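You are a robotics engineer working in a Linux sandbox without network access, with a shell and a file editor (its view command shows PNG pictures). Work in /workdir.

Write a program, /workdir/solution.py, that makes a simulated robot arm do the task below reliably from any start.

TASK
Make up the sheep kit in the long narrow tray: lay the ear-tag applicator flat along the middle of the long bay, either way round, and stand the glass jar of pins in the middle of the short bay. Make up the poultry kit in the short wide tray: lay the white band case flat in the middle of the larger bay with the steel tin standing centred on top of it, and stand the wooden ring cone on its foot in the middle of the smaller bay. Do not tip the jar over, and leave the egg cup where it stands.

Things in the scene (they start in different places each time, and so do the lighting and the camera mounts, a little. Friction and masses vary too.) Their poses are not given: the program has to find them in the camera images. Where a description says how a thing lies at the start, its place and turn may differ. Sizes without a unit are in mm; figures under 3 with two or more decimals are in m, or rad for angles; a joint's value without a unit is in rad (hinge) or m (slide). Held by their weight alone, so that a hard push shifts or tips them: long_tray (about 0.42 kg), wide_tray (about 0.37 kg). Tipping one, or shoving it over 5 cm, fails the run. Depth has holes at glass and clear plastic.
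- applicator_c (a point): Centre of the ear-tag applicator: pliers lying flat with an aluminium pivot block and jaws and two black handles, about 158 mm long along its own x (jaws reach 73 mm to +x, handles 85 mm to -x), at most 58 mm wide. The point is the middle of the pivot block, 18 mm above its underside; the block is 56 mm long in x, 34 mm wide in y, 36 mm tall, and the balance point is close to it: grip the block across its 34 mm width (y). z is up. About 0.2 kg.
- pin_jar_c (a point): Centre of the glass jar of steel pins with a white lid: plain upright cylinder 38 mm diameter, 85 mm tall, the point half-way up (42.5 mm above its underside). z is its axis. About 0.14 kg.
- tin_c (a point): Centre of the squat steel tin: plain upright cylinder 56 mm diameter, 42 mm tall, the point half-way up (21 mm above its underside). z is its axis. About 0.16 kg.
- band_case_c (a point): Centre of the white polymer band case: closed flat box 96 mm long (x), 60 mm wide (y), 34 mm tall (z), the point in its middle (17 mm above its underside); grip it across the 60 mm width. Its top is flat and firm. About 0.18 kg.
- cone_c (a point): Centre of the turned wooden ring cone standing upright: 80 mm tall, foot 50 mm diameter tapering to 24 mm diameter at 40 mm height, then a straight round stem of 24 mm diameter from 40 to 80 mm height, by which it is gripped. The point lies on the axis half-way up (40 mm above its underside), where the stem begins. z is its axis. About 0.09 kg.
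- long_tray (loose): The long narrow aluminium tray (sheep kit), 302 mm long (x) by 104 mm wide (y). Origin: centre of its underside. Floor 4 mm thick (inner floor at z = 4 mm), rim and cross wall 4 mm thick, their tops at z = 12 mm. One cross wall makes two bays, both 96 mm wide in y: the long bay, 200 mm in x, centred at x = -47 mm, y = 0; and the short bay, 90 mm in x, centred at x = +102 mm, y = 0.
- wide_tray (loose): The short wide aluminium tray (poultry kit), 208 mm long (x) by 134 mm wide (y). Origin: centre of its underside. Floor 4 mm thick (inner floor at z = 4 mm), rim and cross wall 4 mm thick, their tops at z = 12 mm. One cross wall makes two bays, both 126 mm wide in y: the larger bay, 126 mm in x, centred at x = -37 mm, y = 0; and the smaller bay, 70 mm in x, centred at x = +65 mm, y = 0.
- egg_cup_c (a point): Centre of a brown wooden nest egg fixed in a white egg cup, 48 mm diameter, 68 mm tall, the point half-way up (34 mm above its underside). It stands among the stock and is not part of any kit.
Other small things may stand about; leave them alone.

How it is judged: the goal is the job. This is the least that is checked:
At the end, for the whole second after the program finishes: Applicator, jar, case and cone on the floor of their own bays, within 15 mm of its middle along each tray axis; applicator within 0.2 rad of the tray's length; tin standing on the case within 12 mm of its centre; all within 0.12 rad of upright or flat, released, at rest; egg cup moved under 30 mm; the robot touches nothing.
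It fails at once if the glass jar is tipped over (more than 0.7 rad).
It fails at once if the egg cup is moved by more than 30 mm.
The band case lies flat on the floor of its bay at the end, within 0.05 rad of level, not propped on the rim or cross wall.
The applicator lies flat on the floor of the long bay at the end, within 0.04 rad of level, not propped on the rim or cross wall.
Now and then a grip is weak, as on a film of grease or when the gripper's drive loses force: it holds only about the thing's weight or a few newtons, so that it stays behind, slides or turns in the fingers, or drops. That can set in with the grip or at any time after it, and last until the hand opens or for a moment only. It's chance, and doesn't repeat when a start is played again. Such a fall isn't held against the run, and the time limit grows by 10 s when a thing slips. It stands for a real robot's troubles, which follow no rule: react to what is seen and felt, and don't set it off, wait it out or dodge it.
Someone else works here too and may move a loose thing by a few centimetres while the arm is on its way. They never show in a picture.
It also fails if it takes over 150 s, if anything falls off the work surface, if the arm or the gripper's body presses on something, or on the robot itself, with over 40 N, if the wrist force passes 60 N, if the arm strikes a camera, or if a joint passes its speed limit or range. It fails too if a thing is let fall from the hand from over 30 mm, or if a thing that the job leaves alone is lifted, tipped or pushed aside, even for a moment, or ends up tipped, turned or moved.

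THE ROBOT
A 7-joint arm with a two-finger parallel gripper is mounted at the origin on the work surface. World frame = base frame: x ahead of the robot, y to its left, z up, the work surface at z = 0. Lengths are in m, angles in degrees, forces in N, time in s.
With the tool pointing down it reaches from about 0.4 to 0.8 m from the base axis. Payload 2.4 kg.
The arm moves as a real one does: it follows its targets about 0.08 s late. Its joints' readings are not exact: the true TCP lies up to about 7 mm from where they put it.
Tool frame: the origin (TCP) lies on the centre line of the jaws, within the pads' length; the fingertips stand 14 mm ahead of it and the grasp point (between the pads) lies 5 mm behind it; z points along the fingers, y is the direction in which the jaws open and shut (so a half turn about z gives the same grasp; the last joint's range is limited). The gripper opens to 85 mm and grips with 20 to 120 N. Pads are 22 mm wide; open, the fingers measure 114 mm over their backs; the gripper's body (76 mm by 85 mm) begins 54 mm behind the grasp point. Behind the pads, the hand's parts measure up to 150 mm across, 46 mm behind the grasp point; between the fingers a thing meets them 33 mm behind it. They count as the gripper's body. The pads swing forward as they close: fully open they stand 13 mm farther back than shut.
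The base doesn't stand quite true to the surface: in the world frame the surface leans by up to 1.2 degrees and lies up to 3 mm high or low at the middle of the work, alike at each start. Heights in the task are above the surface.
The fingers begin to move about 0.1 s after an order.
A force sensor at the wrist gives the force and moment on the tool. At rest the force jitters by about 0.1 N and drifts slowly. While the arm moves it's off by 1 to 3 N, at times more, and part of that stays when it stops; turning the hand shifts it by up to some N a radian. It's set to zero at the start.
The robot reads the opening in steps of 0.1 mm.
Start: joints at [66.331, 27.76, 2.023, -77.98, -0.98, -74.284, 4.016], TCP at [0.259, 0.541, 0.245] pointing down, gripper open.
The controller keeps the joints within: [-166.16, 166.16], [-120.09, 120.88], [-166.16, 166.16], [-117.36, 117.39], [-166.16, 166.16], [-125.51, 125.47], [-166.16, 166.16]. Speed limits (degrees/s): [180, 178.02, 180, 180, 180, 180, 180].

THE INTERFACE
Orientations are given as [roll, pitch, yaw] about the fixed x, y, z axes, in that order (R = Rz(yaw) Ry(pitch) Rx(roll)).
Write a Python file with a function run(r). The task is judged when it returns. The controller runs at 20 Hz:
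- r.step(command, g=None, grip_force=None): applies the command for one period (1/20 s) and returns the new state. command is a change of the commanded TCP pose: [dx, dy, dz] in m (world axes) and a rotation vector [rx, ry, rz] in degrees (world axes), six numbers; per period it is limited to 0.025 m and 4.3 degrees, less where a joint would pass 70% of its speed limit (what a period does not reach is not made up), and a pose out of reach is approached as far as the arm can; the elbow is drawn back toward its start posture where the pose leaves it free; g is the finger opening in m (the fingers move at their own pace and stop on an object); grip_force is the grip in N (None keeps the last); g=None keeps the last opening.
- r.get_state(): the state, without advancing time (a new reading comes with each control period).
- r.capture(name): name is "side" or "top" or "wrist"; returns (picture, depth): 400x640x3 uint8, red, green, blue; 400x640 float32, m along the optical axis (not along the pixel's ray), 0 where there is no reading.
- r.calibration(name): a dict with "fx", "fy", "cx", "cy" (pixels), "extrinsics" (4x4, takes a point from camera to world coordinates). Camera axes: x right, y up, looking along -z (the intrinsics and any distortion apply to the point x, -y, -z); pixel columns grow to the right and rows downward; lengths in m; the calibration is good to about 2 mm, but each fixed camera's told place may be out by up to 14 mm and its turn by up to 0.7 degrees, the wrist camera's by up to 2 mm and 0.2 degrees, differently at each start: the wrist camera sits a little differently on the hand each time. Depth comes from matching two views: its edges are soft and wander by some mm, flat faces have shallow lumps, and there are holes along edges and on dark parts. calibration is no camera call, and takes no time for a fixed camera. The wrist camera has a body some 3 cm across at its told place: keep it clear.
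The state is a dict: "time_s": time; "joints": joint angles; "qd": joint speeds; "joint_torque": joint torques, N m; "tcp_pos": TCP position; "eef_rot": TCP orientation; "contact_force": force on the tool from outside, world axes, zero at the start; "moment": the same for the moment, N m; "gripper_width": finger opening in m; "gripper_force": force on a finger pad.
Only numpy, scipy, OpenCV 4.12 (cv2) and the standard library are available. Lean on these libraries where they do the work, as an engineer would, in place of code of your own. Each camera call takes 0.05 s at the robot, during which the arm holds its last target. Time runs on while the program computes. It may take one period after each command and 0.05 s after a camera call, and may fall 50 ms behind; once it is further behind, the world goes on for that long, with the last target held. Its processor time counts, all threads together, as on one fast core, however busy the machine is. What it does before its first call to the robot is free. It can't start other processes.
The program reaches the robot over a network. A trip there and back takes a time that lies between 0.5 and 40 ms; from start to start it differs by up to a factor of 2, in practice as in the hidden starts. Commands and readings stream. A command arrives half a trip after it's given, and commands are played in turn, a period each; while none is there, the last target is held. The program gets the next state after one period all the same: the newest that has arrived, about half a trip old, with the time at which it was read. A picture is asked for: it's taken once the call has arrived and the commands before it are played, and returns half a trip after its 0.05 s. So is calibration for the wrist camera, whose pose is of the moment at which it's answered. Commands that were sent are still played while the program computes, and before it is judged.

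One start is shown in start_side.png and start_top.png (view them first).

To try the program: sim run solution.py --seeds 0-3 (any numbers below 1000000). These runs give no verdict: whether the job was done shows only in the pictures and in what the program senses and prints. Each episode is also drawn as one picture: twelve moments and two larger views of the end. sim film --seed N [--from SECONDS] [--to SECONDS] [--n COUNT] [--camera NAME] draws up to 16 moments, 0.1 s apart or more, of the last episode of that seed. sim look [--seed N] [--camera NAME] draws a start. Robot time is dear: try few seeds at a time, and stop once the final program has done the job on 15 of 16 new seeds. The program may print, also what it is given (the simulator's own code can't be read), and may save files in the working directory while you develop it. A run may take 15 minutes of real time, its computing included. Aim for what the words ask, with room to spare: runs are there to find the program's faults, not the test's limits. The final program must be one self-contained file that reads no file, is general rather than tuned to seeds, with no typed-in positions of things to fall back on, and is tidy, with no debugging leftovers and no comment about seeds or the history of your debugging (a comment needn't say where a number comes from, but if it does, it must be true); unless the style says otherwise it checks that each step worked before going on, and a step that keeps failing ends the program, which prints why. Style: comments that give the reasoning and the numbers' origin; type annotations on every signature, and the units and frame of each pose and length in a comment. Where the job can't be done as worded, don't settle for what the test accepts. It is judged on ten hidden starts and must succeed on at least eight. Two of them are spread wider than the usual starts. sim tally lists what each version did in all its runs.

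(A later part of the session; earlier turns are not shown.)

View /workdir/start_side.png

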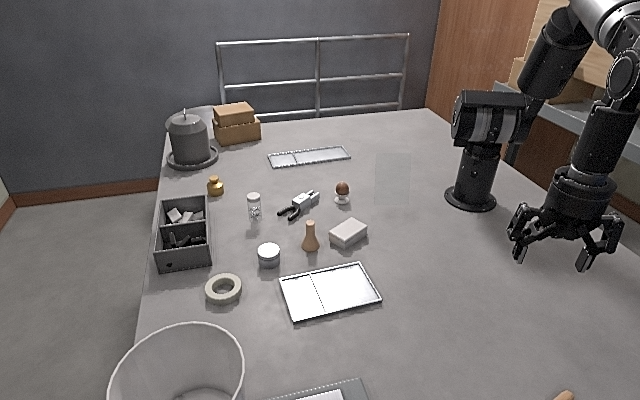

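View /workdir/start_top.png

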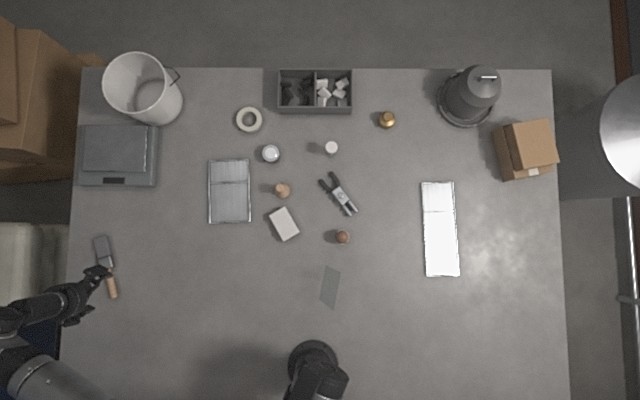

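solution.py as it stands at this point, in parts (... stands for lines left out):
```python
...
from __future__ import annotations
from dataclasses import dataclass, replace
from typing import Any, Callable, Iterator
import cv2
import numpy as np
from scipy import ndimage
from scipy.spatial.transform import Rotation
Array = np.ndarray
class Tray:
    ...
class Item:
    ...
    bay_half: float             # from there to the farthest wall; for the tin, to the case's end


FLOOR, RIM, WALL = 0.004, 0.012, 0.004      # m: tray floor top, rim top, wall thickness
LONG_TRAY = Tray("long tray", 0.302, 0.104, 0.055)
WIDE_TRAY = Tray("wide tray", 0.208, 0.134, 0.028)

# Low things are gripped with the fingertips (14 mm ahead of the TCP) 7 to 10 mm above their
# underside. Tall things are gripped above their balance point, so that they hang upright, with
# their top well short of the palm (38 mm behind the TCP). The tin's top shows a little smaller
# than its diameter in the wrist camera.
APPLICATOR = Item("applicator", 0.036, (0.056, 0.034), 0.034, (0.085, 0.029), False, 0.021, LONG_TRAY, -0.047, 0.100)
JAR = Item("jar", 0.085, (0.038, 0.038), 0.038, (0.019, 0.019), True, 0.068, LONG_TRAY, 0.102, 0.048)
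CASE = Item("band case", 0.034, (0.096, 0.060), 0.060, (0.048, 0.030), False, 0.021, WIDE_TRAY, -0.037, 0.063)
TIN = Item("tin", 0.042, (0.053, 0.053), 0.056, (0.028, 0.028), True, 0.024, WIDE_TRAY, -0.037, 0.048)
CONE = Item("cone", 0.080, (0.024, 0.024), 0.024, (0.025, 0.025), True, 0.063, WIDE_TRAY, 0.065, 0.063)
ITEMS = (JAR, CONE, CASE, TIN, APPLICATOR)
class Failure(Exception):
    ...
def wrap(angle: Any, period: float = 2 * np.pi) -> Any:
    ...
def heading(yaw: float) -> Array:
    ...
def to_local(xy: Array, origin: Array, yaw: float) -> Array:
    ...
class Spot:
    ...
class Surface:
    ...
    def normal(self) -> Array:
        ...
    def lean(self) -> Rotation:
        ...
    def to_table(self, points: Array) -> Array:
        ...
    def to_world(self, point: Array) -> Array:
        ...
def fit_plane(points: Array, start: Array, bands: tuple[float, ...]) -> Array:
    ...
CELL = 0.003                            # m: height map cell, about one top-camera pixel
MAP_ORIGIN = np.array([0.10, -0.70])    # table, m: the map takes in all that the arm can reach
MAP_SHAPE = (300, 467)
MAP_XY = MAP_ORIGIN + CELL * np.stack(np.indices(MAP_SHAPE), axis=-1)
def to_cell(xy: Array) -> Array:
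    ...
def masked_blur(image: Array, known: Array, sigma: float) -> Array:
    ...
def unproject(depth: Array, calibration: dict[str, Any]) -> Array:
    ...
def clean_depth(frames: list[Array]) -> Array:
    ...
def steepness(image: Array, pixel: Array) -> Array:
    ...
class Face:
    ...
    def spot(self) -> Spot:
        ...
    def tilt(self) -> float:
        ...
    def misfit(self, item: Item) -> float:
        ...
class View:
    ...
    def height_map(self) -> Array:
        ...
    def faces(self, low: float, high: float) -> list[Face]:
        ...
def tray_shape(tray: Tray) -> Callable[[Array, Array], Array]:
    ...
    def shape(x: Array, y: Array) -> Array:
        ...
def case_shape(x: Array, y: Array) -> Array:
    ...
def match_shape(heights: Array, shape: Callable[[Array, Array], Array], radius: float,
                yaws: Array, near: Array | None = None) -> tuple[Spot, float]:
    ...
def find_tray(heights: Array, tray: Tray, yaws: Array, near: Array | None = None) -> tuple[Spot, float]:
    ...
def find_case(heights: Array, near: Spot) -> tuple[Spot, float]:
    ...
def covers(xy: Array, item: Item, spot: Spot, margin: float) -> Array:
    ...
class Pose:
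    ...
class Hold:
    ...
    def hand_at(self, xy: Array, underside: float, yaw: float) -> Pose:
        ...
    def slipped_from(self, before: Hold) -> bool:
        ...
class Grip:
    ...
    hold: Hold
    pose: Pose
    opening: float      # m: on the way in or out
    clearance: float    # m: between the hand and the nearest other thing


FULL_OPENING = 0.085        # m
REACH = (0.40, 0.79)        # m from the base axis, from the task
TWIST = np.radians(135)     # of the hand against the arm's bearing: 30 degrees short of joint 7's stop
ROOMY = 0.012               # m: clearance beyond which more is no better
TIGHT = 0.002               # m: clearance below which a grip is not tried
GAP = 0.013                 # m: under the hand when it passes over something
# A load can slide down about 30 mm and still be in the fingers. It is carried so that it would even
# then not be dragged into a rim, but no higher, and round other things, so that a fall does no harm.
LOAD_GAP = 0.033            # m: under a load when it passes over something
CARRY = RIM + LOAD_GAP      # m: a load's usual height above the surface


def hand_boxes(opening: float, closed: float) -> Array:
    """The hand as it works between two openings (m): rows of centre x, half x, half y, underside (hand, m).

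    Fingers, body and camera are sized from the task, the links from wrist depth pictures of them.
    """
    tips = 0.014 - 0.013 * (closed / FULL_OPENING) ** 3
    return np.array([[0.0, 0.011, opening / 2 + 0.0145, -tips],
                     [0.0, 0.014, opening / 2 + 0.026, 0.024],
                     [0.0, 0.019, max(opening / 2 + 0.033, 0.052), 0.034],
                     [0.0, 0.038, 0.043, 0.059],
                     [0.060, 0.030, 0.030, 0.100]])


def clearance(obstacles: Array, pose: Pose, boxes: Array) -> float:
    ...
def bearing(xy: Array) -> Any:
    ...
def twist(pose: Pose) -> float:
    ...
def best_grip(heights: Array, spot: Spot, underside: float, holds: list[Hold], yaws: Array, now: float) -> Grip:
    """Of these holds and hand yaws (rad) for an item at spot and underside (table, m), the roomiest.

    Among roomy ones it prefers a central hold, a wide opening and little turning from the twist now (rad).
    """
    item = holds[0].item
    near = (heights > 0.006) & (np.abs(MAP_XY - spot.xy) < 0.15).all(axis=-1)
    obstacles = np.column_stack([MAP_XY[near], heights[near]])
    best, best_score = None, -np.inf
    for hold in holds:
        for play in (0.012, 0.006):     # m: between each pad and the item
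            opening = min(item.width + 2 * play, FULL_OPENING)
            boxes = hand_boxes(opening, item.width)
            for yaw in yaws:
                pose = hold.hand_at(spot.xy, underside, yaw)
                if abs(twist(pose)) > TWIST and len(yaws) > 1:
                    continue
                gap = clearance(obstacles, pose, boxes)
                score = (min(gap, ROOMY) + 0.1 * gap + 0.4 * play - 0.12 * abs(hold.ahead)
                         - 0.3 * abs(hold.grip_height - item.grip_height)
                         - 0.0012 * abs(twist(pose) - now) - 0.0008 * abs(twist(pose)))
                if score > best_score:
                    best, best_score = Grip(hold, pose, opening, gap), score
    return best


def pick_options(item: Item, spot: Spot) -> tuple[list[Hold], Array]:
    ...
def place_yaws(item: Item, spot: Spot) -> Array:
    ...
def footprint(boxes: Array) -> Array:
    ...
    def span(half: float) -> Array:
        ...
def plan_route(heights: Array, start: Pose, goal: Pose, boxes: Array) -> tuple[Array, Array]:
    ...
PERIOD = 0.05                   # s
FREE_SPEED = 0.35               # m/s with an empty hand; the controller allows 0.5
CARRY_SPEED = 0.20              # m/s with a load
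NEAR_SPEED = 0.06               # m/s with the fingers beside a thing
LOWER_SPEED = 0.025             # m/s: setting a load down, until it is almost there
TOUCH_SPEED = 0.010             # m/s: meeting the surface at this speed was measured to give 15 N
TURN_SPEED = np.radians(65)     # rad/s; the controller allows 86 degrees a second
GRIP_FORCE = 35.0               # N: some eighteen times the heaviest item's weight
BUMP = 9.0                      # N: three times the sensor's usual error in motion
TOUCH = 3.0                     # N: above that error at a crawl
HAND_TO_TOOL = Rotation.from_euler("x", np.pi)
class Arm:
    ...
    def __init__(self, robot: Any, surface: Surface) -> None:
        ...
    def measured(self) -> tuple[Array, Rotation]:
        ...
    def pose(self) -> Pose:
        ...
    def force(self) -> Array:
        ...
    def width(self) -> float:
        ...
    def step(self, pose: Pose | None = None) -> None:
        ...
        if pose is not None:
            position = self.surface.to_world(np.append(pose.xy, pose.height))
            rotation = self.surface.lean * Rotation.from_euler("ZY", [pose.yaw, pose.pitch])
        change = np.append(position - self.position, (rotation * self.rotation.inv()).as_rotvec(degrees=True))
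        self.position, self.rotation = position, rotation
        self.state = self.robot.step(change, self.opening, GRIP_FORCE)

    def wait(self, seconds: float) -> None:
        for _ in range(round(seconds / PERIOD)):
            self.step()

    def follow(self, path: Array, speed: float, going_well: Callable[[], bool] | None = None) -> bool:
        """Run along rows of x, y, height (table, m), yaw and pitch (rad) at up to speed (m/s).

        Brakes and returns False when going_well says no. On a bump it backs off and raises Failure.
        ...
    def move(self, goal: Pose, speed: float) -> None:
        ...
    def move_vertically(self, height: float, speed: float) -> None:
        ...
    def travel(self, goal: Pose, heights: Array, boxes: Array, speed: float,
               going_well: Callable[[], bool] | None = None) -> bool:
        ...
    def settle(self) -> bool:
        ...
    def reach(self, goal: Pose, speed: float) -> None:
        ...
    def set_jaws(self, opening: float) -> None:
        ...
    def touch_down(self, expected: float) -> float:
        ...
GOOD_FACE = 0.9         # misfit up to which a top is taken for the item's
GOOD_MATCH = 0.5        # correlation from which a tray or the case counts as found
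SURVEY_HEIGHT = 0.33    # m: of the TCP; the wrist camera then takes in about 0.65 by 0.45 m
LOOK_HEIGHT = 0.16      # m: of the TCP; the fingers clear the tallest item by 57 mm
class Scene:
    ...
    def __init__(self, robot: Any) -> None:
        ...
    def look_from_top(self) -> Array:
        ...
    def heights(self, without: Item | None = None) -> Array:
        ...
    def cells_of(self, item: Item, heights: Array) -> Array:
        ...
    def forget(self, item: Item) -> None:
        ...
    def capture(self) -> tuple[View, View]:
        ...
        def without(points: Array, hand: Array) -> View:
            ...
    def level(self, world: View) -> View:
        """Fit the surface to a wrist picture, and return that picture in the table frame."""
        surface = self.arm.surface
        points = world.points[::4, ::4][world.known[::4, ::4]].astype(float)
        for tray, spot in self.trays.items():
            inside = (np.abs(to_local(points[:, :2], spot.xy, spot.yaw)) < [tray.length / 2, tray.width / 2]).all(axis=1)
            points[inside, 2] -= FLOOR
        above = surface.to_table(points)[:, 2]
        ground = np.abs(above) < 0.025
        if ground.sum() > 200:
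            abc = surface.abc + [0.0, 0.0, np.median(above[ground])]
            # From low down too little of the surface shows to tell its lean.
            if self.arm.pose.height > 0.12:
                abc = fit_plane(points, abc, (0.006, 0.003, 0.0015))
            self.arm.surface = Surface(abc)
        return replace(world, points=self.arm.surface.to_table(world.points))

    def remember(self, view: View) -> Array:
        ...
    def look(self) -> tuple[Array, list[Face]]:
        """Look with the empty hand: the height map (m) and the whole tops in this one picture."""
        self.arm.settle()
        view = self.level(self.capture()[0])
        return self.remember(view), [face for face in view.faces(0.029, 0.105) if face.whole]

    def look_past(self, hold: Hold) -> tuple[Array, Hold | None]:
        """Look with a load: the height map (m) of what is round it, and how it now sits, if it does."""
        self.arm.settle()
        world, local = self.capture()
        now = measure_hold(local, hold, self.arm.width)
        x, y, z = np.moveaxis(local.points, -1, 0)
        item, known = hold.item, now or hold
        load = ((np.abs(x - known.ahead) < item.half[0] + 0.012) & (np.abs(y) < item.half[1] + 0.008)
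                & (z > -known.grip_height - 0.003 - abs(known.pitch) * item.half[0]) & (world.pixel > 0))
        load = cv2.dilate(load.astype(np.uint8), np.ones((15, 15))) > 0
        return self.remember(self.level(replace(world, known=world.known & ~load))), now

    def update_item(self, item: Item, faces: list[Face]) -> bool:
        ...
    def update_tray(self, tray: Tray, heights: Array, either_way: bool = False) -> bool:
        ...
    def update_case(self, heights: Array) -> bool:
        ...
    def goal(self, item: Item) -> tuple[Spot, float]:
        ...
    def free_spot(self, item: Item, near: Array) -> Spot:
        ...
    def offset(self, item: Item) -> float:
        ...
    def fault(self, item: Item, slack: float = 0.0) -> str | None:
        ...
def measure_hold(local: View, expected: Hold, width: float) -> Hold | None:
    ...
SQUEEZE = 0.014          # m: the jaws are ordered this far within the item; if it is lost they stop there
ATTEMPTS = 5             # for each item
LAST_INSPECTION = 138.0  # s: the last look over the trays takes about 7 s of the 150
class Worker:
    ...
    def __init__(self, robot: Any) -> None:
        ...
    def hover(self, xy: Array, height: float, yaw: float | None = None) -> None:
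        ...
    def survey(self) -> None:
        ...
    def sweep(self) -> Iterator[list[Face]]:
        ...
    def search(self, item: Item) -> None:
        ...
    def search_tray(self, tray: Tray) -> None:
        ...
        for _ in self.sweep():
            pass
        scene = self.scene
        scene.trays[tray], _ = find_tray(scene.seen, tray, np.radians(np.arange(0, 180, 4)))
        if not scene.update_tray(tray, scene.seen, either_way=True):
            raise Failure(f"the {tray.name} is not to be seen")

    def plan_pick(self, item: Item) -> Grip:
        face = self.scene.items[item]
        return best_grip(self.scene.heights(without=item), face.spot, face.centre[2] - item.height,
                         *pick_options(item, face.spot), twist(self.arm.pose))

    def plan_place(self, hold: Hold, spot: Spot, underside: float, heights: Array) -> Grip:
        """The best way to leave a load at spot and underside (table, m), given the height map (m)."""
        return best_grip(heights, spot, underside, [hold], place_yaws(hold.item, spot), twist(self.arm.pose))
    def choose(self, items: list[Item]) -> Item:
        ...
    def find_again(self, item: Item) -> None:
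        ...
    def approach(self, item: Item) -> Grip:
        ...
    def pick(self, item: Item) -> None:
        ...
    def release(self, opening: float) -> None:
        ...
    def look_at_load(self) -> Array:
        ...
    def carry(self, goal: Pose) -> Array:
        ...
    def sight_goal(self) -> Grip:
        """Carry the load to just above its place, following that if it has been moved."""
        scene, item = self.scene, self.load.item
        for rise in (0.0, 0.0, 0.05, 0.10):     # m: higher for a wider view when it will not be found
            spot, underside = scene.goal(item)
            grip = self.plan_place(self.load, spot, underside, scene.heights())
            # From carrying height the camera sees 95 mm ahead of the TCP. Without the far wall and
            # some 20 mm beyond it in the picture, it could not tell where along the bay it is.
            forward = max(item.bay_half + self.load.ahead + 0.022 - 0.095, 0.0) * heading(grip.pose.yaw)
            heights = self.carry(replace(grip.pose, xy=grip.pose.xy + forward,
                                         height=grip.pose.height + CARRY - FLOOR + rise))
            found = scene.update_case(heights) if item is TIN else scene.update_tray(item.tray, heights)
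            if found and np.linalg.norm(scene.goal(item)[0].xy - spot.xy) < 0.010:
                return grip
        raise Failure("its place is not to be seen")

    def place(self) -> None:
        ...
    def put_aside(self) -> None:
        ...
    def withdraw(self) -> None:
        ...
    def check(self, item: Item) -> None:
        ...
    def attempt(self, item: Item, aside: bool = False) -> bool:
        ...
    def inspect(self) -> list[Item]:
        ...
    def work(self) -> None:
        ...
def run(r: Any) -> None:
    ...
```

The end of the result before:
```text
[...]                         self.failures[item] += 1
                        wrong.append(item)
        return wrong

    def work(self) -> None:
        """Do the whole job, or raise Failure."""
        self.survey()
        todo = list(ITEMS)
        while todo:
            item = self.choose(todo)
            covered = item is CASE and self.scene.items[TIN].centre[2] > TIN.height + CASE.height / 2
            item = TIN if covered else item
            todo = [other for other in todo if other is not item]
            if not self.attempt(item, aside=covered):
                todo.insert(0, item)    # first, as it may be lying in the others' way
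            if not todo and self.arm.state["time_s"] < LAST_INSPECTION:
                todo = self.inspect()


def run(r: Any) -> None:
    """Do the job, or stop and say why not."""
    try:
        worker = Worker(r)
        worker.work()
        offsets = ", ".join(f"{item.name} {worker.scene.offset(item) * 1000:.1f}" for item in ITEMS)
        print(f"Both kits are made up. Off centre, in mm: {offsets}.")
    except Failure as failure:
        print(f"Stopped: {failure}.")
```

```bash
cd /workdir; python3 - <<'E'
s=open('solution.py').read()
def rep(a,b):
    global s
    assert s.count(a)==1,(s.count(a),a); s=s.replace(a,b)
rep("7 to 10 mm above their","8 to 14 mm above their")
rep("from the base axis, from the task","from the base axis: the task's figures, less 10 mm at full stretch")
rep("    Fingers, body and camera are sized from the task, the links from wrist depth pictures of them.\n","    The rows are the fingers, two steps of links, the body and the camera. Fingers and body are sized\n    from the task, the links from wrist depth pictures, and the camera from its calibration.\n")
rep("the camera sees 95 mm ahead of the TCP. Without the far wall and\n            # some","the camera sees about 95 mm ahead of the TCP. Without the far wall\n            # and some")
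rep('''            inside = (np.abs(to_local(points[:, :2], spot.xy, spot.yaw)) < [tray.length / 2, tray.width / 2]).all(axis=1)
            points[inside, 2] -= FLOOR
''','''            local = to_local(points[:, :2], spot.xy, spot.yaw)
            points[(2 * np.abs(local) < [tray.length, tray.width]).all(axis=1), 2] -= FLOOR
''')
rep('''    def wait(self, seconds: float) -> None:
''','''    def wait(self, seconds: float) -> None:
        """Hold the last pose."""
''')
rep('''    def plan_pick(self, item: Item) -> Grip:
''','''    def plan_pick(self, item: Item) -> Grip:
        """The best way to take the item from where it was last seen."""
''')
rep('''                score = (min(gap''','''                # In m of clearance: 10 mm off centre is worth 1.2 mm, and a radian of turning as much.
                score = (min(gap''')
rep('''        self.arm.settle()
        world, local = self.capture()
        now = measure_hold(local, hold, self.arm.width)
        x, y, z = np.moveaxis(local.points, -1, 0)
''','''        self.arm.settle()
        world, local = self.capture()
        now = measure_hold(local, hold, self.arm.width)
        # The load is masked with a wide border, or it would go into the map as an obstacle.
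        x, y, z = np.moveaxis(local.points, -1, 0)
''')
open('solution.py','w').write(s)
E
rm -f d/2*.pkl; sim run solution.py --seeds 1000-1003; sim run solution.py --seeds 1004-1007
```

```text
seed 1000: ran (90.26 s, 3.03 s of it while the program computed)
  peaks (forces smoothed over 0.04 s; joint_speed as a share of its limit): {'wrist_N': 20.66, 'joint_speed': 0.38}; upsets: ['applicator was moved 30 mm at 10.7 s']
  printed:
    Both kits are made up. Off centre, in mm: jar 3.0, cone 2.1, band case 2.5, tin 1.1, applicator 3.6.
seed 1001: ran (102.72 s, 3.5 s of it while the program computed)
  peaks (forces smoothed over 0.04 s; joint_speed as a share of its limit): {'wrist_N': 14.77, 'joint_speed': 0.41}; upsets: ['applicator was moved 31 mm at 15.4 s']
  printed:
    65 s, tin: it slipped as it was lifted
    Both kits are made up. Off centre, in mm: jar 1.7, cone 1.9, band case 2.3, tin 0.3, applicator 0.8.
seed 1002: ran (92.4 s, 3.2 s of it while the program computed)
  peaks (forces smoothed over 0.04 s; joint_speed as a share of its limit): {'wrist_N': 10.28, 'joint_speed': 0.35}
  printed:
    Both kits are made up. Off centre, in mm: jar 3.2, cone 2.4, band case 1.6, tin 1.5, applicator 0.8.
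seed 1003: ran (81.86 s, 2.98 s of it while the program computed)
  peaks (forces smoothed over 0.04 s; joint_speed as a share of its limit): {'wrist_N': 25.28, 'joint_speed': 0.34}; upsets: ['applicator was moved 34 mm at 10.3 s']
  printed:
    Both kits are made up. Off centre, in mm: jar 0.9, cone 1.8, band case 1.2, tin 1.5, applicator 1.2.
seed 1000 drawn, picture: /workdir/pics/film_38_1000.png
seed 1001 drawn, picture: /workdir/pics/film_38_1001.png
seed 1002 drawn, picture: /workdir/pics/film_38_1002.png
seed 1003 drawn, picture: /workdir/pics/film_38_1003.png
4 run
seed 1004: ran (92.59 s, 3.11 s of it while the program computed)
  peaks (forces smoothed over 0.04 s; joint_speed as a share of its limit): {'wrist_N': 14.45, 'joint_speed': 0.41}; upsets: ['applicator was moved 32 mm at 10.3 s']
  printed:
    58 s, tin: it slipped as it was lifted
    Both kits are made up. Off centre, in mm: jar 3.4, cone 2.8, band case 1.1, tin 1.0, applicator 2.4.
seed 1005: ran (84.25 s, 2.98 s of it while the program computed)
  peaks (forces smoothed over 0.04 s; joint_speed as a share of its limit): {'wrist_N': 14.94, 'joint_speed': 0.33}
  printed:
    Both kits are made up. Off centre, in mm: jar 2.3, cone 1.9, band case 1.1, tin 1.6, applicator 2.0.
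seed 1006: ran (103.01 s, 3.18 s of it while the program computed)
  peaks (forces smoothed over 0.04 s; joint_speed as a share of its limit): {'wrist_N': 12.08, 'joint_speed': 0.35}; upsets: ['applicator was moved 27 mm at 11.6 s']
  printed:
    64 s, tin: it slipped as it was lifted
    Both kits are made up. Off centre, in mm: jar 1.1, cone 2.5, band case 3.3, tin 1.3, applicator 1.5.
seed 1007: ran (101.92 s, 3.16 s of it while the program computed)
  peaks (forces smoothed over 0.04 s; joint_speed as a share of its limit): {'wrist_N': 17.11, 'joint_speed': 0.4}; upsets: ['applicator was moved 19 mm at 20.7 s']
  printed:
    Both kits are made up. Off centre, in mm: jar 3.2, cone 2.3, band case 2.3, tin 2.7, applicator 1.3.
seed 1004 drawn, picture: /workdir/pics/film_42_1004.png
seed 1005 drawn, picture: /workdir/pics/film_42_1005.png
seed 1006 drawn, picture: /workdir/pics/film_42_1006.png
seed 1007 drawn, picture: /workdir/pics/film_42_1007.png
4 run
```

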